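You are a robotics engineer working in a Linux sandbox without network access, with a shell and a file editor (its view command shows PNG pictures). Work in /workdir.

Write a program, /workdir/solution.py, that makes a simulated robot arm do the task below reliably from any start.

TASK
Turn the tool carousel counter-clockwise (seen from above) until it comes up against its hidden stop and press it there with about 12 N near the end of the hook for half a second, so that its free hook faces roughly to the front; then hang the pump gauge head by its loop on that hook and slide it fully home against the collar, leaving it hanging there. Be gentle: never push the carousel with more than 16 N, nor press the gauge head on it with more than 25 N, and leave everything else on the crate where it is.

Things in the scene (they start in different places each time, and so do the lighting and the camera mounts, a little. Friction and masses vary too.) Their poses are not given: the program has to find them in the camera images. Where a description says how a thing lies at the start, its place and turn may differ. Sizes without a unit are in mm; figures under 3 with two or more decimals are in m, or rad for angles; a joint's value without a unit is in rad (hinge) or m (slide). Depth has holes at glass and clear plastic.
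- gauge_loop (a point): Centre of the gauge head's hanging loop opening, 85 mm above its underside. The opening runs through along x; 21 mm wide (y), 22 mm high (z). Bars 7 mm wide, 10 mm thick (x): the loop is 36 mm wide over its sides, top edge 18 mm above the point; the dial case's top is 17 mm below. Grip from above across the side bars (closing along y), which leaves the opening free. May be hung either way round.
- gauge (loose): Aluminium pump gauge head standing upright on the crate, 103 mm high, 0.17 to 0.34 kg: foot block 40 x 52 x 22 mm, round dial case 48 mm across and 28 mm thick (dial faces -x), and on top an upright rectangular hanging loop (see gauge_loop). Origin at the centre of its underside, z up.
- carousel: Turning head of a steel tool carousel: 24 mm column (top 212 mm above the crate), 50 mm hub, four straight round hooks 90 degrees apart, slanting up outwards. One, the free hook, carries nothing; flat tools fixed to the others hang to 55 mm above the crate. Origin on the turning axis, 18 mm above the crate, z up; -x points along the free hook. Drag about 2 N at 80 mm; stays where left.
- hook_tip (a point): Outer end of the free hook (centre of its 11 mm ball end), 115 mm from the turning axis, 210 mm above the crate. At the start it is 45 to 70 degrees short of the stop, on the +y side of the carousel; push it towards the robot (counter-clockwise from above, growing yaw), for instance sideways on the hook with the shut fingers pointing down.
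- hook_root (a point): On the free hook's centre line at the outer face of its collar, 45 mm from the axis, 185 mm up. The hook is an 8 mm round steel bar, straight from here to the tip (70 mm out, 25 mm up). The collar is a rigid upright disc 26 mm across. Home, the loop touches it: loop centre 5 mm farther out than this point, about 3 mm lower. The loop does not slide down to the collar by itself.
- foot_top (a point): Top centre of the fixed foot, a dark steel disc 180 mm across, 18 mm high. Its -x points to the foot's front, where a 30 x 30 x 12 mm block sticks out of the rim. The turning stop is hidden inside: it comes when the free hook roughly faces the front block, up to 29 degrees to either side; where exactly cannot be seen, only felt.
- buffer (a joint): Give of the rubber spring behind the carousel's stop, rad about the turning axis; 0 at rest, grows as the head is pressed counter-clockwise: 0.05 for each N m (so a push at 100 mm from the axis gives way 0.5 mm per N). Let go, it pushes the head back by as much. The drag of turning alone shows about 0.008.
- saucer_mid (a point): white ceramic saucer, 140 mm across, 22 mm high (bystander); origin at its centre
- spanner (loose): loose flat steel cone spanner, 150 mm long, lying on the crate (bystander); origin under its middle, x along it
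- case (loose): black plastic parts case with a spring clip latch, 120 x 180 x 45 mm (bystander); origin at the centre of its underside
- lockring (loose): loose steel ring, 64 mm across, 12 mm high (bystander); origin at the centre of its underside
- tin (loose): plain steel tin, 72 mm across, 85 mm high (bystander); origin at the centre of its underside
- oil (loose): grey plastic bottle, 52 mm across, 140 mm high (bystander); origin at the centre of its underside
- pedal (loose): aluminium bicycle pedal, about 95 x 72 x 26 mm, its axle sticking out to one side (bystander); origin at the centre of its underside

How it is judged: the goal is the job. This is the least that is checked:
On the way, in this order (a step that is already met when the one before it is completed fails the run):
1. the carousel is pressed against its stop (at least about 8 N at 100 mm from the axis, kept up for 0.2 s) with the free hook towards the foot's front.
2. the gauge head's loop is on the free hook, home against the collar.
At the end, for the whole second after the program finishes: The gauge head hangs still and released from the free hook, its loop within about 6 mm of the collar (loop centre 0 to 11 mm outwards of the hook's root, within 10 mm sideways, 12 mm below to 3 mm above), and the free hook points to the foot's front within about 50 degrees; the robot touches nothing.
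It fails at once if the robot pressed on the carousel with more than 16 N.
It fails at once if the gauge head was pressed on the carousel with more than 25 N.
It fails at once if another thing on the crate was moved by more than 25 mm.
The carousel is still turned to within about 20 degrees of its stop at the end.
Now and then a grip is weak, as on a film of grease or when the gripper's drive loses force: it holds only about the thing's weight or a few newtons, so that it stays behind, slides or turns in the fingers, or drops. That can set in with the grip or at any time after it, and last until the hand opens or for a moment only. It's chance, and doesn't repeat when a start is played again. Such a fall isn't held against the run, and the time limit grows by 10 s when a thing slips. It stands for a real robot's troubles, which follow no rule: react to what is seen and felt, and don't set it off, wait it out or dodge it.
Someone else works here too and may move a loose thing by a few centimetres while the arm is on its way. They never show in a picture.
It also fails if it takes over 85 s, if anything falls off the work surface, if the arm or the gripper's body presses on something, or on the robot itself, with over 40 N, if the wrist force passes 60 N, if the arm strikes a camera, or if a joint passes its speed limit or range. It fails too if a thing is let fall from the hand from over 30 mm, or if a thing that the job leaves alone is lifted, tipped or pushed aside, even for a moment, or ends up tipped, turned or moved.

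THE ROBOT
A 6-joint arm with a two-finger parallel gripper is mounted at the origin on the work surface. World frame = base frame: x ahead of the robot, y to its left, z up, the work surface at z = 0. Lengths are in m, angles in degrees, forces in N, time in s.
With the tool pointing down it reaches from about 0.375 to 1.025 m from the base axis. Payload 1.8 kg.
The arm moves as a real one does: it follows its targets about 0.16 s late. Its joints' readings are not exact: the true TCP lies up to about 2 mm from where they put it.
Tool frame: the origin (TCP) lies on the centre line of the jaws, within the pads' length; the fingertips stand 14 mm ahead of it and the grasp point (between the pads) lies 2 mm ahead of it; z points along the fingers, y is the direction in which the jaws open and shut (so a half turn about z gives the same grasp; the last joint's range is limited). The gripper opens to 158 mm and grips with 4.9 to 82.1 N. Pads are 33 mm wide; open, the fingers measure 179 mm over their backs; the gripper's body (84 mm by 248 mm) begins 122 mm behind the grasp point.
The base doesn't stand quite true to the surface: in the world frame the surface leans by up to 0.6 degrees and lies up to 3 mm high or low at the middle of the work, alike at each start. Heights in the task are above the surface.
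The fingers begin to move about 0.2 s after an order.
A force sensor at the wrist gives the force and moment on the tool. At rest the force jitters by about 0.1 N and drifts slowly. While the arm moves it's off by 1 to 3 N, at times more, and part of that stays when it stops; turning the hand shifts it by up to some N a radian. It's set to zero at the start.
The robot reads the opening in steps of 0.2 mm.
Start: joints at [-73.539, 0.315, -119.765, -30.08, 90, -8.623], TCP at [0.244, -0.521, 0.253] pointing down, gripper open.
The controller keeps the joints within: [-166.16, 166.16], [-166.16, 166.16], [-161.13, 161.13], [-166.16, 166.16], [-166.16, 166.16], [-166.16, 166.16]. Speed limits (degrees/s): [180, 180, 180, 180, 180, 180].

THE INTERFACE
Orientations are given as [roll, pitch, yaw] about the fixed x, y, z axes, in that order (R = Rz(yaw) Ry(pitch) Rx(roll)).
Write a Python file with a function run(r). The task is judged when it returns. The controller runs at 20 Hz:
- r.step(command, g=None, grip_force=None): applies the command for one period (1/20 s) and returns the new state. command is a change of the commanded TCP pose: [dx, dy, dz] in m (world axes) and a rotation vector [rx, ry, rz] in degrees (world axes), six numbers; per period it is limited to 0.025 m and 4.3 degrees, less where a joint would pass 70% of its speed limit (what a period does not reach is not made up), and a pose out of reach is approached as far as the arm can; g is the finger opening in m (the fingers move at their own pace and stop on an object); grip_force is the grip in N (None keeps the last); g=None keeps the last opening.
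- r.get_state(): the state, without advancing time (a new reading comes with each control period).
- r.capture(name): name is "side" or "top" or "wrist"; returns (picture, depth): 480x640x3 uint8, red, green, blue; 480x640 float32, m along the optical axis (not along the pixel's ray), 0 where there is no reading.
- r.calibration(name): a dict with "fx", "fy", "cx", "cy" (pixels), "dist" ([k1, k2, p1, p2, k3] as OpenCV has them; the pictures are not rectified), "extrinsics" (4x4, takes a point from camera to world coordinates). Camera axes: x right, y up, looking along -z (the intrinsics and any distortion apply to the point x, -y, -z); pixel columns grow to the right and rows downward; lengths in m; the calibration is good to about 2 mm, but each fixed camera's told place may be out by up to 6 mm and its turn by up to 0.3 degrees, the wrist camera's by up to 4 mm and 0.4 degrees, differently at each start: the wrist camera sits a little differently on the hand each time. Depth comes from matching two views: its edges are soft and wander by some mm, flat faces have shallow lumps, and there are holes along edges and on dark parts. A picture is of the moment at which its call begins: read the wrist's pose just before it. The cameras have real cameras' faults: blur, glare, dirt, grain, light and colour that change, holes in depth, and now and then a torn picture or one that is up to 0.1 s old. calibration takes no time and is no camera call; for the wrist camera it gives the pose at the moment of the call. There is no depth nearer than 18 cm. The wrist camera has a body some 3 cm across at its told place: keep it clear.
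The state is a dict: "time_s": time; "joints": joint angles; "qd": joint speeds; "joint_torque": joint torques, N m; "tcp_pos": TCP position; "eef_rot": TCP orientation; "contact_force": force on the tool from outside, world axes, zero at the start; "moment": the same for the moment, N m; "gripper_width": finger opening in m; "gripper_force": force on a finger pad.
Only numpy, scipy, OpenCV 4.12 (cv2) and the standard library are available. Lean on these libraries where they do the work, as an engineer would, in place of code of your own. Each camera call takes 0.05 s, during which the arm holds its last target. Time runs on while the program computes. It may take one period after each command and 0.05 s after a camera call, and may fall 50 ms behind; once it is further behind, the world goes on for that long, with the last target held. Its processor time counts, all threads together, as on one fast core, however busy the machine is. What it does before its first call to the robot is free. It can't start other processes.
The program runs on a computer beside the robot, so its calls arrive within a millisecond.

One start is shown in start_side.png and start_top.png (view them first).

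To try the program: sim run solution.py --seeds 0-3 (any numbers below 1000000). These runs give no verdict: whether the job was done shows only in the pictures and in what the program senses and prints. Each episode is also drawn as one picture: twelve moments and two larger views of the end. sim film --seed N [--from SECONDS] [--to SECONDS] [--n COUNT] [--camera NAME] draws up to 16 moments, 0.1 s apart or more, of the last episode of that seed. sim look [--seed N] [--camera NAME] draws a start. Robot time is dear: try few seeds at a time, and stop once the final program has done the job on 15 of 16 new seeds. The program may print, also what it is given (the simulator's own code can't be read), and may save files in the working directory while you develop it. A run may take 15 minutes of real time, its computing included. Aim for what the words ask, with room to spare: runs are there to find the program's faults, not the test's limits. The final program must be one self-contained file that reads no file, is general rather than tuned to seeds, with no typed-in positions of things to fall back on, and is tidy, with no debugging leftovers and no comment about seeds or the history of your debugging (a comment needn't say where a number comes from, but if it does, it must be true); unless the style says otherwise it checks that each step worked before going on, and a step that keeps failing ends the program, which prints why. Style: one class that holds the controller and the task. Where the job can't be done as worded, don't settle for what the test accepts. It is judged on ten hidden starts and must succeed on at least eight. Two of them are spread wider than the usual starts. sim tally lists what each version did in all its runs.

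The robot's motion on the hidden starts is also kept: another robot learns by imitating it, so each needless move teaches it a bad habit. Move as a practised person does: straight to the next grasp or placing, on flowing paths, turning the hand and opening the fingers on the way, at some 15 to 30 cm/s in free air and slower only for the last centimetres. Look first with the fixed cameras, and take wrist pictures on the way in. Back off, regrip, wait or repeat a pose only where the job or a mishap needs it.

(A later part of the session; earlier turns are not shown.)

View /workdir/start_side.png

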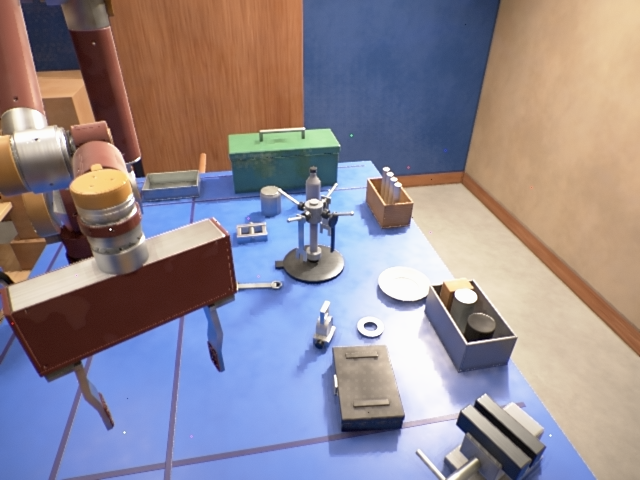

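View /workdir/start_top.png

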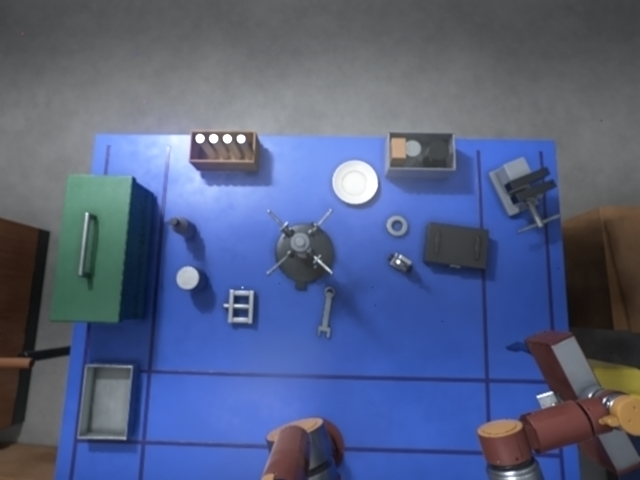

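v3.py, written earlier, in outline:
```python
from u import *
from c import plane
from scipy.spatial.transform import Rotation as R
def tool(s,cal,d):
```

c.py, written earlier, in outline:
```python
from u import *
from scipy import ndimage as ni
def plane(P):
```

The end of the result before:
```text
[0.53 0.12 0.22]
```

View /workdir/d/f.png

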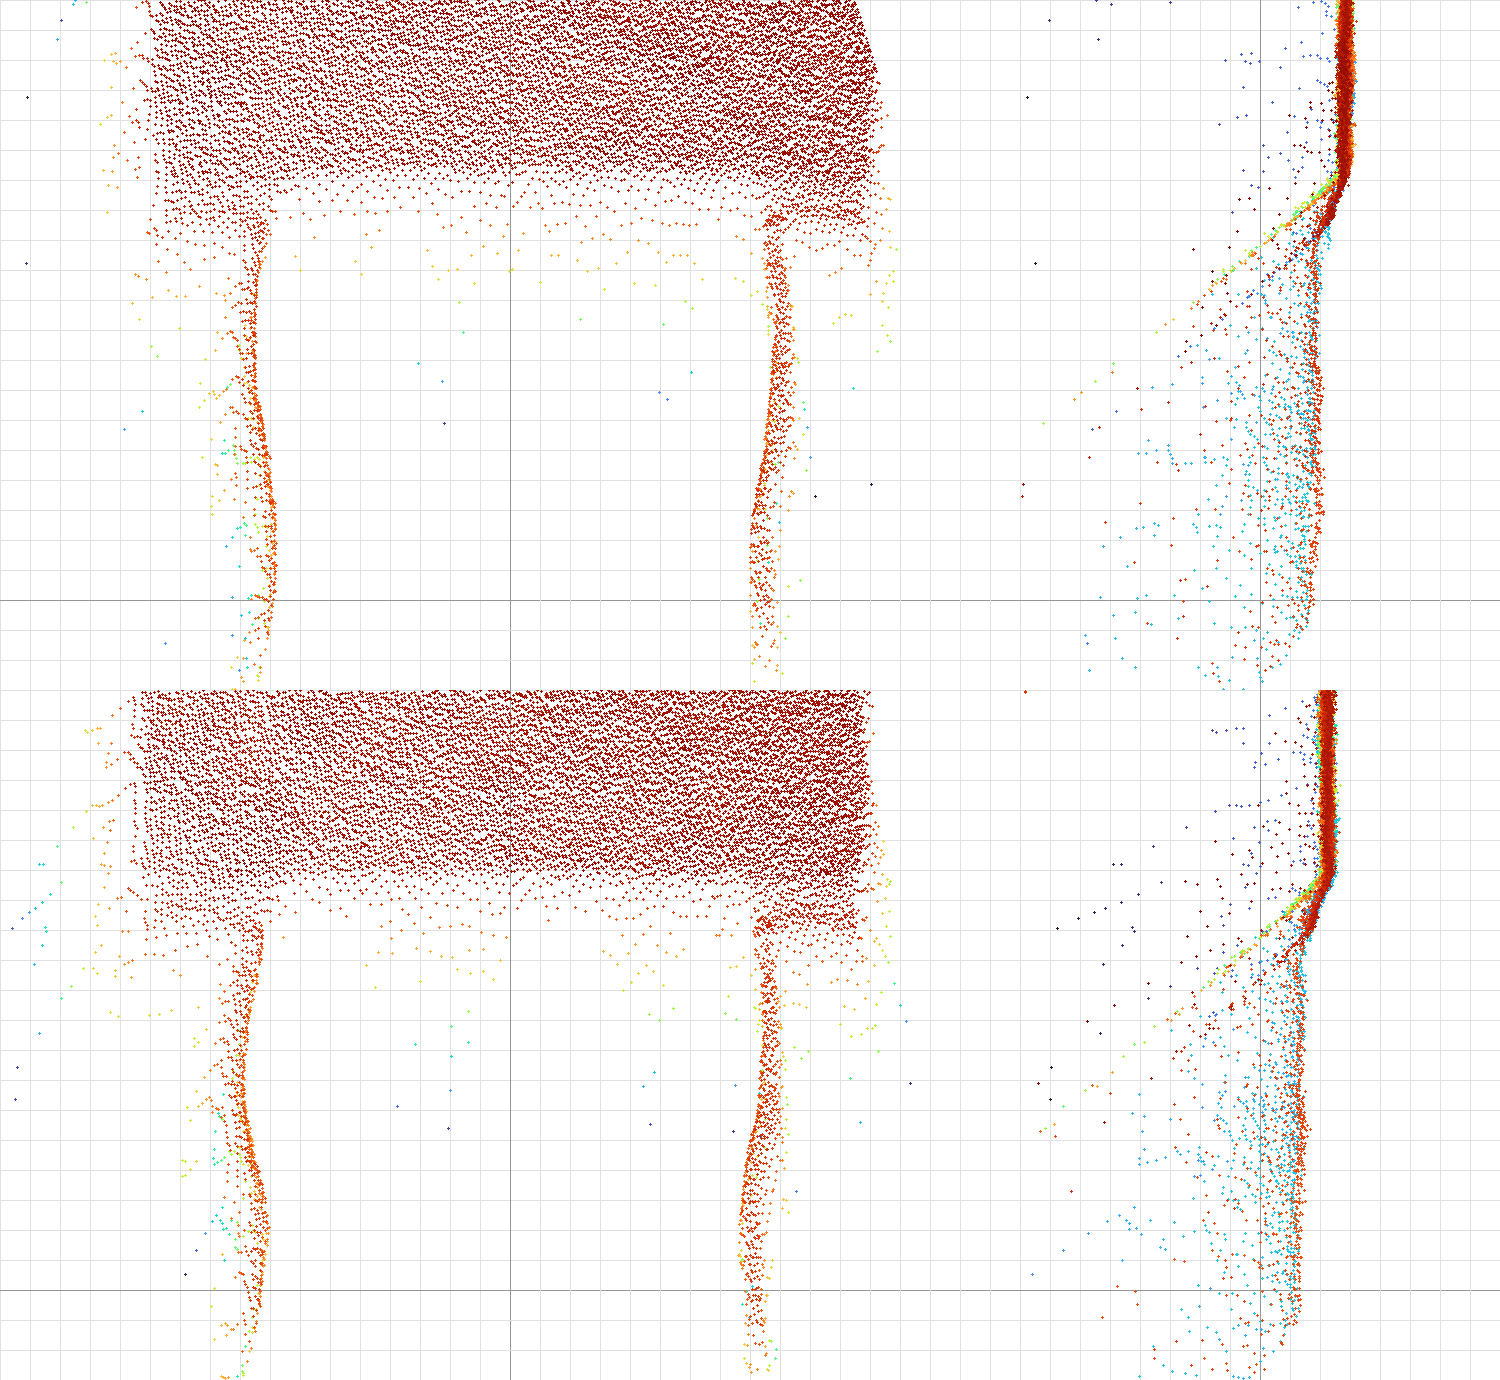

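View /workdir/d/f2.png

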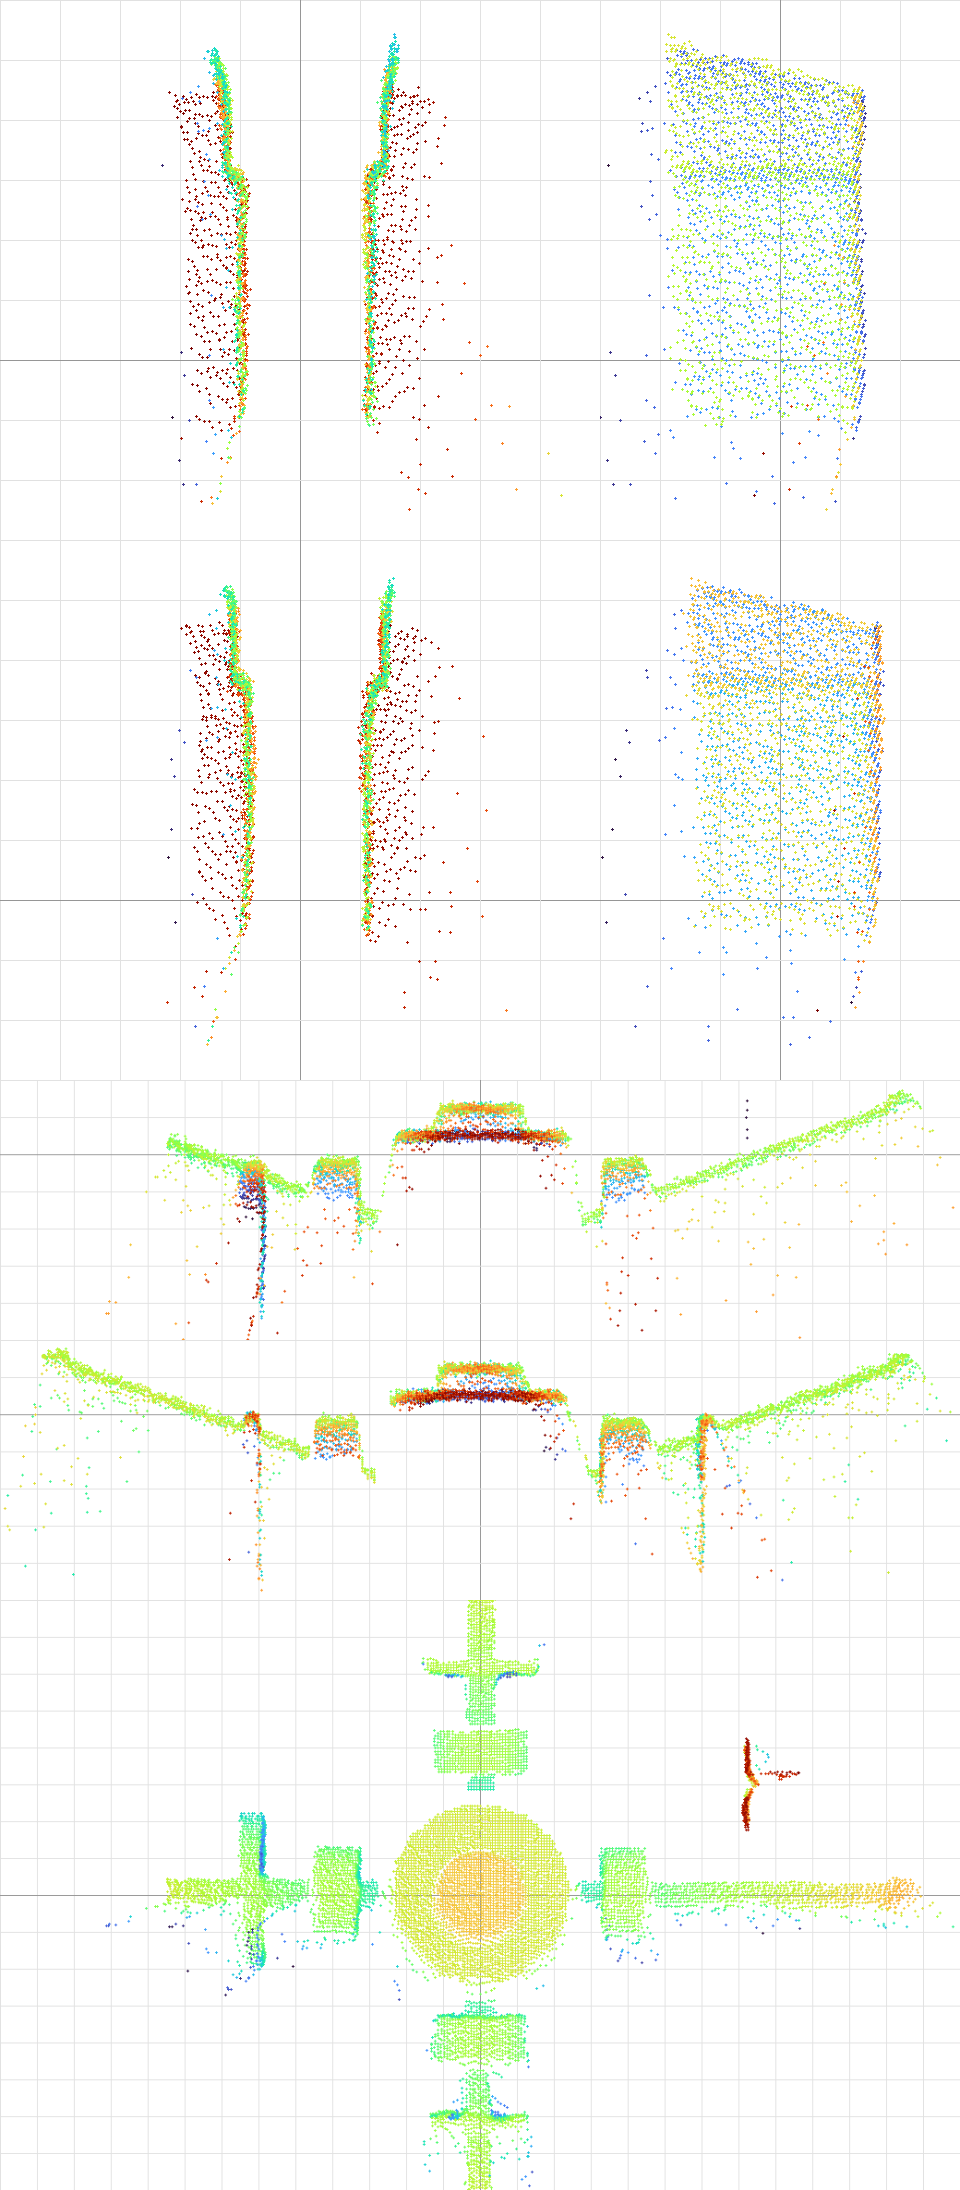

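```bash
cd /workdir; cat > v5.py <<'E'
from v3 import *
from c import coarse
from scipy.optimize import least_squares
for k in range(8):
    o=pickle.load(open(f'd/s{k}.pkl','rb'));out=[]
    for cal,im,d in o['wrist']:
        E=np.eye(4);E[:3,:3]=[[-3.25e-05,9.72778712e-01,2.31736005e-01],[9.99999383e-01,2.8895e-04,-1.0727e-03],[-1.11046e-03,2.31735827e-01,-9.72778121e-01]];E[:3,3]=[0.08037794,0.00243994,-0.21609298]
        p=(cloud(dict(cal,extrinsics=E),d)*1000).reshape(-1,3)*[1,-1,-1];p=p[(abs(p[:,0])<25)&(p[:,2]>0)&(p[:,2]<42)]
        def box(p,c,h):
            q=abs(p-c)-h;return np.linalg.norm(np.maximum(q,0),axis=1)+np.minimum(q.max(1),0)
        def f(x):
            q=p+x;q[:,1]=abs(q[:,1])-78.95
            return np.minimum(box(q,[0,5.25,9],[16.5,5.25,23]),box(q,[0,7.5,40],[16.5,4,20]))
        out+=list(least_squares(f,np.zeros(3),loss='soft_l1',f_scale=.5).x)
    cal,im,d=o['top'][0];c,ax,a,G=coarse(cal,d);ev=[]
    for cam in('top','side'):
        cal,im,d=o[cam][0];P=cloud(cal,d).reshape(-1,3);P=P[(P[:,2]>.06)&(P[:,2]<.16)];e=[];h=[]
        for j in range(4):
            t=np.radians(a+90*j);q=ax+.061*np.array([np.cos(t),np.sin(t)])
            e.append((np.linalg.norm(P[:,:2]-q,axis=1)<.022).sum())
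            X=np.c_[np.tile(q,(20,1)),np.linspace(.08,.16,20)];uv=proj(cal,X).round().astype(int);E=cal['extrinsics'];z=-((X-E[:3,3])@E[:3,2])
            h.append((d[uv[:,1],uv[:,0]]>z+.04).mean())
        ev+=[np.array(e),np.array(h)]
    print(k,np.array(out),a,*ev)
E
python3 v5.py
```

```text
0 [ 2.68  1.32 -1.81  2.55  1.37 -1.69  2.58  1.19 -1.79] 41 [51  4 30 29] [0.25 1.   0.   0.05] [ 70   5 153  57] [0.15 0.5  0.   0.  ]
1 [ 2.02 -2.56 -0.98  2.   -2.58 -1.01  1.95 -2.6  -1.04] 34 [21  5 22 16] [0. 1. 0. 0.] [13  2 48 56] [0.   0.   0.15 0.35]
2 [3.52 0.93 1.05 3.54 0.95 0.86 3.49 1.   0.85] 87 [17 31 18 28] [0.75 0.   0.   0.  ] [  0   0 117   0] [0.   0.   0.   0.15]
3 [ 0.03  0.21 -3.11  0.1   0.21 -2.96 -0.04  0.26 -2.97] 47 [27 17 41 28] [0.  0.9 0.  0. ] [44  4 67 20] [0.   0.7  0.05 0.15]
4 [-1.04  0.22  0.56 -0.97  0.19  0.28 -1.09  0.26  0.61] 18 [11  2 41 45] [0. 1. 0. 0.] [ 38  13  73 104] [0.  0.5 0.  0. ]
5 [-2.86  1.3   0.25 -2.75  1.29  0.22 -2.82  1.35  0.07] 83 [ 1 29 15 41] [1. 0. 0. 0.] [ 3  0 99  2] [0.   0.15 0.   0.1 ]
6 [ 0.54  1.39 -4.38  0.67  1.47 -4.51  0.44  1.41 -4.55] 26 [28  4 38 14] [0. 1. 0. 0.] [41  0 18 57] [0.   0.7  0.05 0.  ]
7 [ 0.73 -0.73 -2.66  0.73 -0.7  -2.64  0.65 -0.78 -2.65] 55 [30  7 48 36] [0.  1.  0.1 0. ] [41  0 84  7] [0.2  0.8  0.05 0.05]
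```

```bash
cd /workdir; cat > solution.py <<'E'
"""Turn the tool carousel against its stop, then hang the gauge head on the free hook.

A pose is [x, y, z, roll, pitch, yaw] in m and degrees. The frames, all with z up:
  hand      at the TCP, unrotated with the fingers down; +x is the wrist camera's side
  gauge     at the centre of the loop; x runs through the opening
  carousel  on the turning axis at crate level; +x points along the free hook
"""
from collections import deque

import cv2
import numpy as np
from scipy import ndimage
from scipy.optimize import least_squares
from scipy.spatial.transform import Rotation

# Robot
DT = 0.05
START_POSE = (0.244, -0.521, 0.253, 0.0, 0.0, -64.916)
FINGERS_DOWN = Rotation.from_euler("x", 180, degrees=True)
FINGER_THICKNESS = 0.0105
BODY_CENTRE, BODY_HALF = (0, 0, 0.170), (0.042, 0.124, 0.050)
FAST, ACCEL = 0.28, 0.8
METRES_PER_DEGREE = 0.0036      # weighs turning against travel along a path

# Things
HOOK_ROOT, HOOK_TIP = np.array([0.045, 0, 0.185]), np.array([0.115, 0, 0.210])
BALL_RADIUS = 0.0055
LOOP_HEIGHT, LOOP_WIDTH = 0.085, 0.036
HOME_RADIUS = 0.050             # of the loop's centre when it touches the collar
TIP_DRAG = 1.4                  # N at the hook's tip
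TIP_STIFFNESS = 1500.0          # N/m of the stop's buffer at the hook's tip

# Task
PRESS_FORCE, PRESS_TIME = 12.0, 0.5
GRIP_FORCE, OPENING = 50.0, 0.062
CLEAR_HEIGHT = 0.258            # TCP height at which the fingers pass over the carousel
CLEAR_RADIUS = 0.185            # radius at which the carried gauge passes round it


class Failure(Exception):
    """The job cannot be carried on."""


class Mishap(Exception):
    """A step went wrong in a way that another try may mend."""


def pose(x=0.0, y=0.0, z=0.0, roll=0.0, pitch=0.0, yaw=0.0):
    return np.array([x, y, z, roll, pitch, yaw], float)


def rotation(a):
    return Rotation.from_euler("xyz", a[3:], degrees=True)


def wrap(angle, period=360.0):
    return (angle + period / 2) % period - period / 2


def bearing(v):
    return np.degrees(np.arctan2(v[1], v[0]))


def to_world(a, points):
    return np.asarray(points) @ rotation(a).as_matrix().T + a[:3]


def to_local(a, points):
    return (np.asarray(points) - a[:3]) @ rotation(a).as_matrix()


def compose(a, b):
    """Pose b, given in frame a, in a's parent frame. The yaw is not wrapped."""
    angles = (rotation(a) * rotation(b)).as_euler("xyz", degrees=True)
    angles[2] = a[5] + b[5] + wrap(angles[2] - a[5] - b[5])
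    return np.r_[to_world(a, b[:3]), angles]


def inverse(a):
    angles = rotation(a).inv().as_euler("xyz", degrees=True)
    angles[2] = wrap(angles[2] + a[5]) - a[5]
    return np.r_[to_local(a, np.zeros(3)), angles]


def solid(*excess):
    """Signed distance to a box or cylinder, from how far points exceed each of its bounds."""
    q = np.array(excess)
    return np.sqrt((np.maximum(q, 0) ** 2).sum(0)) + np.minimum(q.max(0), 0)


def box_distance(p, centre, half):
    return solid(*(np.abs(p - centre) - half).T)


def finger_distance(p, opening):
    q = np.c_[p[:, 0], np.abs(p[:, 1]) - opening / 2, p[:, 2]]
    pad = box_distance(q, (0, FINGER_THICKNESS / 2, 0.009), (0.0165, FINGER_THICKNESS / 2, 0.023))
    return np.minimum(pad, box_distance(q, (0, 0.0075, 0.070), (0.0165, 0.004, 0.050)))


def gauge_distance(p):
    x, y, z = np.abs(p[:, 0]), np.abs(p[:, 1]), p[:, 2]
    frame = np.maximum(solid(y - 0.018, np.abs(z) - 0.018), -solid(y - 0.0105, np.abs(z) - 0.011))
    loop = solid(x - 0.005, frame)
    dial = solid(x - 0.014, np.hypot(y, z + 0.041) - 0.024)
    foot = solid(x - 0.020, y - 0.026, np.abs(z + 0.074) - 0.011)
    ports = solid(y - 0.039, np.hypot(x, z + 0.074) - 0.010)
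    return np.min([loop, dial, foot, ports], axis=0)


def carousel_distance(p):
    """Signed distance to the carousel's head, without the tools."""
    x, y, z = np.abs(p[:, :2]).max(1), np.abs(p[:, :2]).min(1), p[:, 2]
    q, along = np.c_[x, y, z] - HOOK_ROOT, HOOK_TIP - HOOK_ROOT
    share = np.clip(q @ along / (along @ along), -0.4, 1)
    bar = np.linalg.norm(q - np.outer(share, along), axis=1) - 0.004
    ball = np.linalg.norm(q - along, axis=1) - BALL_RADIUS
    collar = solid(np.abs(x - 0.039) - 0.006, np.hypot(y, z - HOOK_ROOT[2]) - 0.013)
    hub = solid(np.hypot(x, y) - 0.025, np.abs(z - 0.180) - 0.025)
    column = solid(np.hypot(x, y) - 0.012, z - 0.212)
    return np.min([bar, ball, collar, hub, column], axis=0)


def hook_height(radius):
    return np.interp(radius, [HOOK_ROOT[0], HOOK_TIP[0]], [HOOK_ROOT[2], HOOK_TIP[2]])


def fit(distance, points, guess, free=(0, 1, 2, 5), tolerance=0.002, count=500):
    """Fit a solid to points by shifting the guess along its free axes.

    Returns the pose and the share of the points that lie on the solid's surface.
    """
    if len(points) < 40:
        return guess, 0.0
    points = to_local(guess, points[np.linspace(0, len(points) - 1, min(count, len(points))).astype(int)])
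    basis = np.diag([0.001] * 3 + [1.0] * 3)[list(free)]

    def residuals(x):
        return np.r_[distance(to_local(x @ basis, points)) / tolerance, 0.03 * x]

    x = np.zeros(len(free))
    for loss, scale in (("soft_l1", 1.0), ("cauchy", 0.5)):
        x = least_squares(residuals, x, loss=loss, f_scale=scale, x_scale=5.0, ftol=2e-3, max_nfev=12).x
    return compose(guess, x @ basis), np.mean(np.abs(residuals(x)[:len(points)]) < 1)


def rounded_path(poses, speeds, blends):
    """Sample a polyline of poses with rounded corners: poses, path length, speed limits."""
    def length(d):
        return np.maximum(np.linalg.norm(d[..., :3], axis=-1),
                          np.linalg.norm(d[..., 3:], axis=-1) * METRES_PER_DEGREE) + 1e-9

    t = np.linspace(0, 1, 11)[1:, None]
    samples, limits = [poses[:1]], [speeds[:1]]
    for i in range(1, len(poses)):
        corner, after = poses[i], min(i + 1, len(poses) - 1)
        back, ahead = poses[i - 1] - corner, poses[after] - corner
        enter, leave = (corner + d * min(0.5, blends[i - 1] / length(d)) for d in (back, ahead))
        samples += [samples[-1][-1] * (1 - t) + enter * t,
                    enter * (1 - t) ** 2 + corner * 2 * t * (1 - t) + leave * t ** 2]
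        bend = np.linalg.norm(back[:3] / length(back) + ahead[:3] / length(ahead)) + 1e-6
        radius = min(length(enter - corner), length(leave - corner)) * 2 / bend
        through = min(speeds[i - 1], max(np.sqrt(ACCEL * radius), 0.02)) if after > i else speeds[-1]
        limits += [np.full(10, speeds[i - 1]), np.full(10, through)]
    samples = np.vstack(samples)
    return samples, np.r_[0, np.cumsum(length(np.diff(samples, axis=0)))], np.concatenate(limits)


class GaugeHanger:
    def __init__(self, robot):
        self.r = robot
        self.state = robot.get_state()
        self.command = np.array(START_POSE)
        self.speed = 0.0
        self.opening = None
        self.rays = {}
        self.pictured_at = 0.0
        self.mount_error = np.zeros(3)      # of the wrist camera, in the hand's frame
        self.carousel = None
        self.gauge = None
        self.held = None                    # the gauge's pose in the hand's frame
        self.carousel_fits = deque(maxlen=3)
        self.gauge_fits = deque(maxlen=3)
        self.held_fits = deque(maxlen=3)
        self.forces = deque([np.zeros(3)], maxlen=4)

    # ---------------------------------------------------------------- motion

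    @property
    def now(self):
        return self.state["time_s"]

    @property
    def hand(self):
        turn = Rotation.from_euler("xyz", self.state["eef_rot"], degrees=True) * FINGERS_DOWN
        angles = turn.as_euler("xyz", degrees=True)
        return np.r_[self.state["tcp_pos"], self.command[3:] + wrap(angles - self.command[3:])]

    @property
    def force(self):
        return self.forces[-1]

    @property
    def mean_force(self):
        return np.mean(self.forces, axis=0)

    def say(self, text):
        print(f"{self.now:5.1f} s: {text}")

    def step(self, target):
        turn = (rotation(target) * rotation(self.command).inv()).as_rotvec(degrees=True)
        self.state = self.r.step(np.r_[target[:3] - self.command[:3], turn], self.opening, GRIP_FORCE)
        self.command = np.array(target)
        self.forces.append(np.array(self.state["contact_force"]))

    def hold(self, seconds, until=lambda: False):
        self.speed = 0.0
        for _ in range(round(seconds / DT)):
            self.step(self.command)
            if until():
                return True
        return False

    def travel(self, plan, watch=lambda: False, end_speed=0.0):
        """Follow plan(), a list of (pose, speed to it, corner size), in one flowing move.

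        The plan is read again each period, so the path bends to what watch() has seen
        on the way. Returns False if watch() cut the move short.
        """
        poses = np.array([self.command] + [leg[0] for leg in plan()])
        most = np.array([0.004] * 3 + [1.0] * 3)
        progress = 0.0
        while True:
            wanted, speeds, blends = (np.array(column) for column in zip(*plan()))
            change = wanted - poses[1:]
            poses[1:] += np.clip(0.5 * change, -most, most)
            samples, s, limits = rounded_path(poses, speeds, blends)
            limits[-1] = end_speed
            index = np.arange(len(s))
            done = np.interp(progress, index, s)
            braking = np.sqrt(limits ** 2 + 1.4 * ACCEL * np.abs(s - done))[s >= done].min()
            self.speed = max(min(self.speed + ACCEL * DT, braking), 0.004)
            progress = np.interp(done + self.speed * DT, s, index)
            move = np.array([np.interp(progress, index, c) for c in samples.T]) - self.command
            # The controller drops what a period cannot reach, so no period may ask too much.
            wrist_turn = move[5] - wrap(bearing(self.command + move) - bearing(self.command))
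            excess = max(1.0, np.linalg.norm(move[:3]) / 0.017, np.linalg.norm(move[3:]) / 4.2,
                         abs(wrist_turn) / 5.6)
            self.step(self.command + move / excess)
            if watch():
                return False
            if progress >= index[-1] and excess == 1.0 and np.all(np.abs(change[-1]) < most * 0.4):
                self.speed = end_speed
                return True

    def guard(self, limit, doing):
        if np.linalg.norm(self.force) > limit:
            raise Mishap(f"bumped into something while {doing}")

    # ------------------------------------------------------------ perception

    def picture(self, name):
        """Take a depth picture: calibration, depth, and world points (NaN in holes)."""
        self.state = self.r.get_state()
        calibration = self.r.calibration(name)
        depth = self.r.capture(name)[1]
        if name not in self.rays:
            pixels = np.dstack(np.meshgrid(np.arange(640), np.arange(480))).astype(np.float32)
            flat = cv2.undistortPoints(pixels.reshape(-1, 1, 2), *self.intrinsics(calibration))
            flat = flat.reshape(480, 640, 2)
            self.rays[name] = np.dstack([flat[..., 0], -flat[..., 1], -np.ones_like(depth)])
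        points = self.rays[name] * np.where(depth > 0, depth, np.nan)[..., None]
        return calibration, depth, cv2.transform(points, np.asarray(calibration["extrinsics"])[:3])

    @staticmethod
    def intrinsics(c):
        return np.array([[c["fx"], 0, c["cx"]], [0, c["fy"], c["cy"]], [0, 0, 1]]), np.asarray(c["dist"])

    def sample(self, image, calibration, points):
        """The image's values where world points appear, and those points' depths."""
        camera = np.asarray(calibration["extrinsics"])
        local = (points - camera[:3, 3]) @ camera[:3, :3] * [1, -1, -1]
        pixels = cv2.projectPoints(local, np.zeros(3), np.zeros(3), *self.intrinsics(calibration))[0]
        return ndimage.map_coordinates(image, pixels[:, 0].T[::-1], order=0), local[:, 2]

    def overview(self, name):
        """A fixed camera's picture, cut to the work area, with z measured from the crate."""
        calibration, depth, points = self.picture(name)
        x, y = points[..., 0], points[..., 1]
        points[~((x > 0.2) & (x < 1.0) & (np.abs(y) < 0.5))] = np.nan
        crate = points[::5, ::5][np.abs(points[::5, ::5, 2]) < 0.03]
        terms = np.c_[crate[:, :2], np.ones(len(crate))]
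        plane = np.array([0, 0, np.median(crate[:, 2])])
        for band in (0.012, 0.006, 0.004):
            near = np.abs(terms @ plane - crate[:, 2]) < band
            plane = np.linalg.lstsq(terms[near], crate[near, 2], rcond=None)[0]
        points[..., 2] -= x * plane[0] + y * plane[1] + plane[2]
        return calibration, depth, points

    def wrist_points(self):
        """World points in the wrist camera's view, corrected for its mounting."""
        points = self.picture("wrist")[2].reshape(-1, 3)
        self.pictured_at = self.now
        return points[points[:, 2] > -0.02] + rotation(self.hand).apply(self.mount_error).astype(np.float32)

    def picture_due(self, interval=0.25):
        return self.now - self.pictured_at > interval - DT / 2

    def without_fingers(self, points):
        return points[finger_distance(to_local(self.hand, points), self.state["gripper_width"]) > 0.0025]

    @staticmethod
    def around(points, centre, radius):
        points = points[np.abs(points[:, 0] - centre[0]) < radius]
        return points[np.linalg.norm(points[:, :len(centre)] - centre, axis=1) < radius]

    def calibrate_wrist(self):
        """Find the wrist camera's mounting error from where it sees the open fingers."""
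        for _ in range(4):
            points = self.around(self.wrist_points(), self.hand[:3], 0.11)
            points = to_local(self.hand, points)
            points = points[(np.abs(points[:, 0]) < 0.025) & (np.abs(points[:, 2] - 0.021) < 0.021)]
            seen, share = fit(lambda p: finger_distance(p, self.state["gripper_width"]), points,
                              pose(), free=(0, 1, 2), tolerance=0.001, count=2000)
            if share > 0.6 and np.abs(seen[:3]).max() < 0.008:
                self.mount_error = -seen[:3]
                return
        raise Failure("the wrist camera does not show the fingers")

    def find_carousel(self, calibration, depth, points):
        """The carousel's pose in the top view, or None."""
        high = np.abs(points[..., 2] - 0.210) < 0.018
        thickness = ndimage.distance_transform_cdt(ndimage.binary_closing(high)) * high
        raised = ndimage.gaussian_filter(((depth == 0) | (points[..., 2] > 0.15)).astype(np.float32), 1)
        while thickness.max() >= 3:
            axis = points[np.unravel_index(thickness.argmax(), high.shape)][:2]
            thickness[np.linalg.norm(points[..., :2] - axis, axis=-1) < 0.05] = 0
            for _ in range(3):
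                axis = self.around(points[high], axis, 0.03).mean(0)[:2]
            # The thin hooks show as raised pixels or as holes in the depth.
            turns = Rotation.from_euler("z", np.arange(360)[:, None], degrees=True).as_matrix()
            bars = np.linspace(HOOK_ROOT, HOOK_TIP, 15) @ turns.transpose(0, 2, 1) + [*axis, 0]
            score = self.sample(raised, calibration, bars.reshape(-1, 3))[0].reshape(4, 90, -1).mean((0, 2))
            if score.max() < 0.6 or score.min() > 0.4:
                continue
            first = ndimage.gaussian_filter1d(score, 1.5, mode="wrap").argmax()

            def emptiness(yaw):
                below = to_world(pose(*axis, yaw=yaw), np.linspace([0.061, 0, 0.08], [0.061, 0, 0.16], 20))
                seen, expected = self.sample(depth, calibration, below)
                return np.mean(seen > expected + 0.04) - np.mean(np.abs(seen - expected) < 0.02)

            hooks = [yaw for yaw in first + 90 * np.arange(3) if 45 <= yaw <= 200]
            return pose(*axis, yaw=max(hooks, key=lambda yaw: emptiness(yaw) - abs(yaw - 122) / 100))
        return None

    def find_standing_gauge(self, points):
        """The upright gauge's pose in the top view, or None: a lone small blob of its height."""
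        labels, _ = ndimage.label(points[..., 2] > 0.055)
        everything = points[np.isfinite(points[..., 2])]
        best, least = None, 1.0
        for label, window in enumerate(ndimage.find_objects(labels), 1):
            blob = points[window][labels[window] == label]
            centre = blob[:, :2].mean(0)
            if not 20 < len(blob) < 400 or np.linalg.norm(centre - self.carousel[:2]) < 0.1:
                continue
            spread, axes = np.linalg.eigh(np.cov(blob[:, :2].T))
            ring = self.around(everything, centre, 0.06)
            ring = ring[np.linalg.norm(ring[:, :2] - centre, axis=1) > 0.035]
            size = np.r_[np.sqrt(12 * np.abs(spread)), blob[:, 2].max()]
            cost = np.linalg.norm(size - [0.022, 0.040, 0.098]) / 0.03 + 2 * np.mean(ring[:, 2] > 0.052)
            if cost < least:
                best, least = pose(*centre, LOOP_HEIGHT, yaw=bearing(axes[:, 0])), cost
        return best

    def survey(self):
        for _ in range(5):
            view = self.overview("top")
            self.carousel = self.find_carousel(*view)
            if self.carousel is not None:
                self.gauge = self.find_standing_gauge(view[2])
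                if self.gauge is not None:
                    return
        raise Failure(f"cannot find the {'carousel' if self.carousel is None else 'gauge head'}")

    def track_carousel(self, points):
        """Refine the carousel's pose if enough of its head is in the wrist picture."""
        points = self.around(points[points[:, 2] > self.carousel[2] + 0.178], self.carousel[:2], 0.135)
        points = self.without_fingers(points)
        points = points[carousel_distance(to_local(self.carousel, points)) < 0.016]
        radius = np.linalg.norm(points[:, :2] - self.carousel[:2], axis=1)
        hub, hooks = points[radius < 0.028], points[radius >= 0.028]
        if len(hub) < 200 or np.sum(radius > 0.07) < 150:
            return
        seen, share = fit(carousel_distance, np.vstack([hub[::3], hooks]), self.carousel)
        if share > 0.55:
            self.carousel_fits.append(seen)
            self.carousel = np.median(self.carousel_fits, axis=0)

    def track_standing_gauge(self, points):
        """Follow the upright gauge in a wrist picture, also if it has been moved."""
        points = self.around(points, self.gauge[:2], 0.12)
        points = points[np.abs(points[:, 2] - self.gauge[2] + 0.02) < 0.052]
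        points = self.without_fingers(points[np.linalg.norm(points[:, :2] - self.carousel[:2], axis=1) > 0.093])
        top = points[np.abs(points[:, 2] - self.gauge[2] - 0.016) < 0.011]
        if len(top) < 25:
            return
        centre = max(top[::len(top) // 20, :2], key=lambda c: len(self.around(top, c, 0.02)))
        top = self.around(top, self.around(top, centre, 0.025).mean(0)[:2], 0.025)
        if len(top) < 25:
            return
        yaw = bearing(np.linalg.eigh(np.cov(top[:, :2].T))[1][:, 0])
        guess = pose(*top.mean(0)[:2], self.gauge[2], yaw=self.gauge[5] + wrap(yaw - self.gauge[5], 180))
        seen, share = self.fit_gauge(points, guess)
        if share > 0.6:
            if np.linalg.norm(seen[:2] - self.gauge[:2]) > 0.008:
                self.gauge_fits.clear()
            self.gauge_fits.append(seen)
            self.gauge = np.median(self.gauge_fits, axis=0)

    def fit_gauge(self, points, guess, free=(0, 1, 2, 5), reach=0.010):
        points = self.without_fingers(self.around(points, to_world(guess, [0, 0, -0.035]), 0.075))
        return fit(gauge_distance, points[gauge_distance(to_local(guess, points)) < reach], guess, free)

    def track_held_gauge(self, points):
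        """Measure how the gauge sits in the fingers; True if it was seen there."""
        points = points[points[:, 2] > self.carousel[2] + 0.012]
        seen, share = self.fit_gauge(points, compose(self.hand, self.held), (0, 2, 4, 5), reach=0.018)
        if share > 0.6:
            self.held = compose(inverse(self.hand), seen) * [1, 0, 1, 0, 1, 1]
        return share > 0.6

    # -------------------------------------------------- turning the carousel

    def pushing_pose(self, turned, gap=0.0, height=0.204):
        """The shut fingers' back beside the ball of the hook, turned that far from where it is."""
        beside = pose(HOOK_TIP[0] - 0.002, -BALL_RADIUS - FINGER_THICKNESS - gap, height, yaw=-178)
        return compose(self.carousel + pose(yaw=turned), beside)

    def push_force(self):
        return self.force @ rotation(self.hand).apply([0, 1, 0])

    def turn_carousel(self):
        """Reach behind the free hook and sweep it through the part of its turn known to be free."""
        sweep = 40.0

        def plan():
            over = self.pushing_pose(0, 0.024, CLEAR_HEIGHT + 0.008)
            return ([(over, FAST, 0.03), (self.pushing_pose(0, 0.016), 0.16, 0.012)]
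                    + [(self.pushing_pose(a), 0.08, 0.02) for a in np.linspace(0, sweep, 6)])

        def watch():
            near = np.linalg.norm(self.hand[:2] - self.carousel[:2]) < 0.2
            if near and self.hand[2] > 0.222 and self.picture_due():
                self.track_carousel(self.wrist_points())
            if self.command[2] < 0.24 and not self.carousel_fits:
                raise Failure("the wrist camera does not show the carousel where the top camera did")
            if near and self.force[2] > 9:
                raise Failure("the fingers came down on the carousel")
            return self.hand[2] < 0.22 and self.push_force() > 8

        self.opening = 0.0
        self.travel(plan, watch, end_speed=0.04)

    def press_stop(self):
        """Feel for the stop, press on it, and ease off again."""
        per_metre = np.degrees(1 / HOOK_TIP[0])
        turned = self.command[5] - self.pushing_pose(0)[5]
        readings, pressed = [], []
        under_way = deque([0.022 * DT] * 4, maxlen=4)   # ordered, but not yet done by the arm
        zero, touching, deadline = 0.0, False, self.now + 10
        while len(pressed) * DT < PRESS_TIME + DT:
            readings.append(self.push_force())
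            # While the head turns freely, whatever is read beyond its drag is the sensor's offset.
            if not touching and len(readings) > 8:
                zero = np.clip(np.median(readings[-20:-5]) - TIP_DRAG, -2.5, 2.5)
            force = readings[-1] - zero
            touching = touching or force > 5
            pressed = pressed + [force] if abs(force - PRESS_FORCE) < 1.0 else []
            speed = np.clip(0.005 * (PRESS_FORCE - force - TIP_STIFFNESS * sum(under_way)), -0.03, 0.022)
            under_way.append(speed * DT)
            turned += speed * DT * per_metre
            if turned > 85 or self.now > deadline:
                raise Failure(f"no steady press on the stop after turning {turned:.0f} degrees")
            self.step(self.pushing_pose(turned))
        turned -= np.mean(pressed) / TIP_STIFFNESS * per_metre
        self.say(f"pressed the stop with {np.mean(pressed):.1f} N after turning {turned:.0f} degrees")
        self.carousel[5] += turned
        self.carousel_fits.clear()
        self.speed = 0.0
        eased = self.pushing_pose(0, 0.003)
        self.travel(lambda: [(eased, 0.05, 0)], end_speed=0.04)
        if turned < 35:
            raise Failure("the carousel jammed well short of where its stop can be")

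    # ------------------------------------------------------ taking the gauge

    def grasp_pose(self):
        """Across the loop's side bars, as deep as the hand's body allows over the carousel."""
        turns = Rotation.from_euler("z", 90 * np.arange(4)[:, None], degrees=True).as_matrix()
        spine = np.vstack([np.linspace(HOOK_ROOT, HOOK_TIP, 8), [[0.008, 0, 0.207], [0.02, 0, 0.2]]])
        head = to_world(self.carousel, (spine @ turns.transpose(0, 2, 1)).reshape(-1, 3))
        for rise in np.arange(0.002, 0.0171, 0.001):
            grasp = pose(*self.gauge[:2], self.gauge[2] + rise, yaw=self.gauge[5])
            if box_distance(to_local(grasp, head), BODY_CENTRE, BODY_HALF).min() > BALL_RADIUS + 0.006:
                break
        return grasp

    def outside(self, target, radius=CLEAR_RADIUS):
        """The pose, moved out from the carousel's axis to that radius if it is nearer."""
        out = target[:2] - self.carousel[:2]
        return target + pose(*out * max(0.0, radius / np.linalg.norm(out) - 1))

    def choose_grasp_side(self):
        """Of the two ways round, take the one with the least turning there and on to the hook."""
        radial = bearing(self.gauge)
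        options = [radial + wrap(self.gauge[5] + half - radial) for half in (0, 180)]
        self.gauge[5] = min((yaw for yaw in options if abs(yaw - radial) < 140),
                            key=lambda yaw: abs(yaw - self.command[5]) + abs(yaw - self.carousel[5] + 180))

    def reach_for_gauge(self):
        """Rise, cross over to the standing gauge and come down astride its loop."""
        self.choose_grasp_side()
        self.gauge_fits.clear()
        start = self.command.copy()
        line = np.linspace(start[:2], self.outside(self.gauge)[:2], 20)
        crossing = np.linalg.norm(line - self.carousel[:2], axis=1).min() < 0.165
        level = self.carousel[2] + (CLEAR_HEIGHT if crossing else 0.16)
        risen = compose(start, pose(y=0.0 if self.carousel_fits else 0.006, z=max(level - start[2], 0.001)))

        def plan():
            grasp = self.grasp_pose()
            distance = np.linalg.norm(grasp[:2] - self.carousel[:2])
            over = self.outside(grasp)
            over[2] = np.interp(distance, [0.25, 0.32], [level, min(level, 0.21)])
            return [(risen, 0.16, 0.02), (over, FAST, np.interp(distance, [0.19, 0.28], [0.025, 0.08])),
                    (grasp + pose(z=0.042), 0.18, 0.02), (grasp, 0.08, 0)]

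        def watch():
            at_hook = np.linalg.norm(self.hand[:2] - start[:2]) < 0.015 and crossing
            if not at_hook or self.hand[2] > level - 0.025:
                self.opening = OPENING
            if at_hook and len(self.carousel_fits) < 3:
                if self.hand[2] > start[2] + 0.001 and self.picture_due(0.15):
                    self.track_carousel(self.wrist_points())
            elif np.linalg.norm(self.hand[:2] - self.gauge[:2]) < 0.12 and self.picture_due():
                self.track_standing_gauge(self.wrist_points())
            if self.command[2] < min(self.gauge[2] + 0.05, self.hand[2]) and not self.gauge_fits:
                raise Mishap("the gauge head is not where it was seen")
            self.guard(10, "reaching for the gauge head")

        self.travel(plan, watch)

    def grip(self, width=LOOP_WIDTH):
        self.opening = 0.0
        widths = deque(maxlen=3)

        def shut():
            widths.append(self.state["gripper_width"])
            return len(widths) == 3 and np.ptp(widths) < 0.0007 and widths[-1] < width + 0.008

        self.hold(1.5, shut)
        if abs(widths[-1] - width) > 0.004:
            raise Mishap(f"the fingers closed to {widths[-1] * 1000:.0f} mm, not on the loop")
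        self.held = compose(inverse(self.hand), self.gauge) * [1, 0, 1, 0, 1, 1]

    def release(self):
        self.opening = OPENING
        if not self.hold(1.5, lambda: self.state["gripper_width"] > OPENING - 0.012):
            raise Failure("the fingers do not open")
        self.held = None

    # ----------------------------------------------------- hanging the gauge

    def threading_pose(self, radius, lift=0.0):
        """The hand's pose that puts the held loop on the hook's centre line at that radius."""
        loop = compose(self.carousel, pose(radius, 0, hook_height(radius) + lift, yaw=-180))
        loop[4:] += np.clip(self.held[4:], -1.5, 1.5)       # too little to turn the hand for
        return compose(loop, inverse(self.held))

    def loop_on_carousel(self):
        return to_local(self.carousel, to_world(self.hand, self.held[:3]))

    def check_hold(self, interval=0.3):
        """Feel and look whether the gauge is still well held; returns the picture, if one was due."""
        if self.state["gripper_width"] < LOOP_WIDTH - 0.006:
            raise Mishap("the gauge head slipped out of the fingers")
        if not self.picture_due(interval):
            return None
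        points = self.wrist_points()
        self.held_fits.append(self.track_held_gauge(points))
        if len(self.held_fits) == 3 and not any(self.held_fits):
            raise Mishap("the gauge head is not seen in the fingers")
        if self.held[2] < -0.024 or abs(self.held[0]) > 0.014 or abs(self.held[4]) > 15:
            raise Mishap("the gauge head has slid in the fingers")
        return points

    def carry_to_hook(self):
        """Lift the gauge and swing it round the carousel to just in front of the hook's tip."""
        start = self.command.copy()
        first = self.outside(start + pose(z=0.075))
        local = to_local(self.carousel, first[:3])
        self.held_fits.clear()

        def plan():
            front = self.threading_pose(0.165)
            legs = [(start + pose(z=0.045), 0.16, 0.02)]
            for share in np.linspace(0, 1, 2 + int(abs(bearing(local)) / 25))[:-1]:
                via = first + (front - first) * share
                via[2] = first[2] + (front[2] - first[2]) * min(1.0, 1.6 * share)
                legs.append((self.outside(via), FAST, 0.08))
            return legs + [(front, FAST, 0.03), (self.threading_pose(0.132), 0.07, 0)]

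        def watch():
            points = self.check_hold()
            loop = self.loop_on_carousel()
            if points is not None and np.hypot(loop[0] - 0.14, loop[1]) < 0.025:
                self.track_carousel(points)
            self.guard(13, "carrying the gauge head")

        self.travel(plan, watch, end_speed=0.04)

    def slide_home(self):
        """Run the loop down the hook, feel for the collar, and lower the loop on to the bar."""
        outward = rotation(self.carousel).apply([1, 0, 0])
        begin = to_local(self.carousel, to_world(self.command, self.held[:3]))[0]

        def plan():
            over_ball = [(self.threading_pose(0.113), 0.04, 0.005)] if begin > 0.113 else []
            return over_ball + [(self.threading_pose(HOME_RADIUS + 0.003, -0.0015), 0.06, 0)]

        def watch():
            self.check_hold()
            self.guard(9, "threading the loop")

        self.travel(plan, watch, end_speed=0.01)

        line = self.command.copy()
        self.travel(lambda: [(line + pose(*-0.0015 * outward[:2], -0.001), 0.008, 0)], end_speed=0.007)
        free = self.mean_force
        beyond = line + pose(*-0.010 * outward[:2], -0.002)
        if self.travel(lambda: [(beyond, 0.007, 0)], lambda: (self.force - free) @ outward > 2.0):
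            raise Mishap("did not feel the collar")
        touch = self.command + pose(*0.0012 * outward[:2])
        self.step(touch)
        self.travel(lambda: [(touch - pose(z=0.005), 0.010, 0)], lambda: self.force[2] - free[2] > 1.2)

    def withdraw(self):
        """Lift the open fingers off the carousel, looking on the way at how the gauge hangs."""
        above = self.command * [1, 1, 0, 0, 0, 1] + pose(z=self.carousel[2] + CLEAR_HEIGHT)
        self.travel(lambda: [(above, 0.15, 0)])

    def find_hanging_gauge(self):
        """The gauge's pose on the free hook as the wrist camera shows it, or None."""
        found = []
        for _ in range(3):
            points = self.wrist_points()
            self.track_carousel(points)
            p = to_local(self.carousel, self.without_fingers(self.around(points, self.carousel[:2], 0.13)))
            top = p[(p[:, 0] > 0.044) & (np.abs(p[:, 1]) < 0.024)
                    & (np.abs(p[:, 2] - hook_height(p[:, 0]) - 0.013) < 0.005)]
            if len(top) > 40:
                radius = np.median(top[:, 0])
                guess = pose(radius, np.median(top[:, 1]), hook_height(radius) - 0.005, yaw=-180)
                seen, share = self.fit_gauge(points, compose(self.carousel, guess), range(6), reach=0.006)
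                if share > 0.5:
                    found.append(seen)
        return np.median(found, axis=0) if found else None

    def run(self):
        self.calibrate_wrist()
        self.survey()
        self.turn_carousel()
        self.press_stop()
        self.reach_for_gauge()
        self.grip()
        self.carry_to_hook()
        self.slide_home()
        self.release()
        self.withdraw()
        self.hold(0.2)
        self.gauge = self.find_hanging_gauge()
        print(compose(inverse(self.carousel), self.gauge))


def run(r):
    try:
        GaugeHanger(r).run()
    except (Failure, Mishap) as reason:
        print(f"Stopped: {reason}")
E
cat > tail.py <<'E'

# ---- development recorder
import pickle, time, traceback, sys
_fit=fit; LOG=[]; FITS=[]; PICS=[]; ME=[]
def fit(distance, points, guess, *a, **k):
    t=time.process_time(); o=_fit(distance, points, guess,*a,**k); m=ME[0]
    f=sys._getframe(1); n=f.f_code.co_name
    if n=='fit_gauge': n=f.f_back.f_code.co_name
    FITS.append((m.now,n,o[0],o[1],len(points),time.process_time()-t,m.hand,None if m.carousel is None else m.carousel.copy())); return o
class Px:
    def __init__(s,r): s.r=r
    def __getattr__(s,n): return getattr(s.r,n)
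    def step(s,c,g=None,f=None):
        fr=sys._getframe(2)
        while fr.f_code.co_name in('travel','hold'): fr=fr.f_back
        g,f=INJECT(ME[0],fr.f_code.co_name,g,f)
        st=s.r.step(c,g,f); LOG.append((fr.f_code.co_name,ME[0].command.copy(),st)); return st
    def capture(s,n):
        st=s.r.get_state();cal=s.r.calibration(n);o=s.r.capture(n);PICS.append((n,st,cal,*o));return o
def INJECT(m,ph,g,f): return g,f
_run=run;_init=GaugeHanger.__init__
def _i(s,r): ME.append(s);_init(s,r)
GaugeHanger.__init__=_i
def run(r):
    for l in(LOG,FITS,PICS,ME): l.clear()
    try:_run(Px(r))
    except Exception: print(traceback.format_exc()[-900:])
    finally: pickle.dump((LOG,FITS,PICS,ME[0].mount_error),open('d/r%d.pkl'%SEED,'wb'))
E
cat > go.sh <<'E'
#!/bin/bash
# go.sh seed... : recorded runs
one(){ (cat solution.py tail.py; echo "SEED=$1"; [ -n "$INJ" ] && cat $INJ) > d/dev$1.py; sim run d/dev$1.py --seeds $1 2>&1 | grep -v '^1 run\|printed:'; }
for s in "$@"; do one $s; done
E
cat > show.py <<'E'
import pickle,sys,numpy as np
np.set_printoptions(precision=1,suppress=True,linewidth=200)
from solution import *
L,F,P,me=pickle.load(open(f'd/r{sys.argv[1]}.pkl','rb'));S=np.array([1000]*3+[1]*3)
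if len(sys.argv)==2:
    ph=None
    for n,c,s in L:
        if n!=ph: print(n,round(s['time_s'],2),end='; ');ph=n
    print()
    for t,n,p,sh,k,ct,h,car in F:
        if 'held' in n:p=compose(inverse(h),p)
        if 'hang' in n:p=compose(inverse(car),p)
        print(f'{t:.2f} {n[:16]:16}',p*S,f'{sh:.2f} n={k} {ct*1000:.0f}ms',(h*S)[[0,1,2,5]])
else:
    for n,c,s in L[::int(sys.argv[4]) if len(sys.argv)>4 else 1]:
        if float(sys.argv[2])<=s['time_s']<=float(sys.argv[3]):
            R=Rotation.from_euler('z',-s['eef_rot'][2],degrees=True)
            print(f"{s['time_s']:.2f} {n[:8]}",s['tcp_pos']*1000,'lead',R.apply(c[:3]-s['tcp_pos'])*1000,'F',R.apply(s['contact_force']),round(s['gripper_width']*1000,1),round(s['gripper_force']))
E
chmod +x go.sh; ./go.sh 4; python3 show.py 4
```

```text
seed 4: ran (12.75 s, 0.05 s of it while the program computed)
  peaks (forces smoothed over 0.04 s; joint_speed as a share of its limit): {'wrist_N': 14.31, 'joint_speed': 0.23}
     11.1 s: pressed the stop with 11.3 N after turning 64 degrees
    Stopped: bumped into something while reaching for the gauge head
seed 4 drawn, picture: /workdir/pics/film_11_4.png
turn_carousel 0.2; press_stop 5.2; reach_for_gauge 11.45; 
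0.00 calibrate_wrist  [ 1.1 -0.2 -0.5  0.   0.   0. ] 0.81 n=2445 13ms [ 243.2 -518.5  248.2  -64.9]
1.95 track_carousel   [694.7 -28.7   2.9   0.    0.  107.8] 0.80 n=4731 12ms [ 526.8 -130.8  262.   -68.8]
2.20 track_carousel   [695.  -28.5   2.9   0.    0.  107.8] 0.85 n=4522 8ms [569.4 -76.3 264.2 -69.1]
2.45 track_carousel   [695.6 -28.3   2.7   0.    0.  107.9] 0.84 n=4301 8ms [611.  -25.2 266.8 -69.3]
2.70 track_carousel   [696.  -27.6   2.7   0.    0.  107.8] 0.84 n=4390 8ms [650.1  26.9 268.1 -69.7]
2.95 track_carousel   [696.  -27.4   2.7   0.    0.  108.1] 0.85 n=4874 8ms [681.6  68.9 268.  -70. ]
3.20 track_carousel   [695.9 -27.6   2.4   0.    0.  107.8] 0.83 n=5901 8ms [696.   89.5 245.9 -70.1]
```

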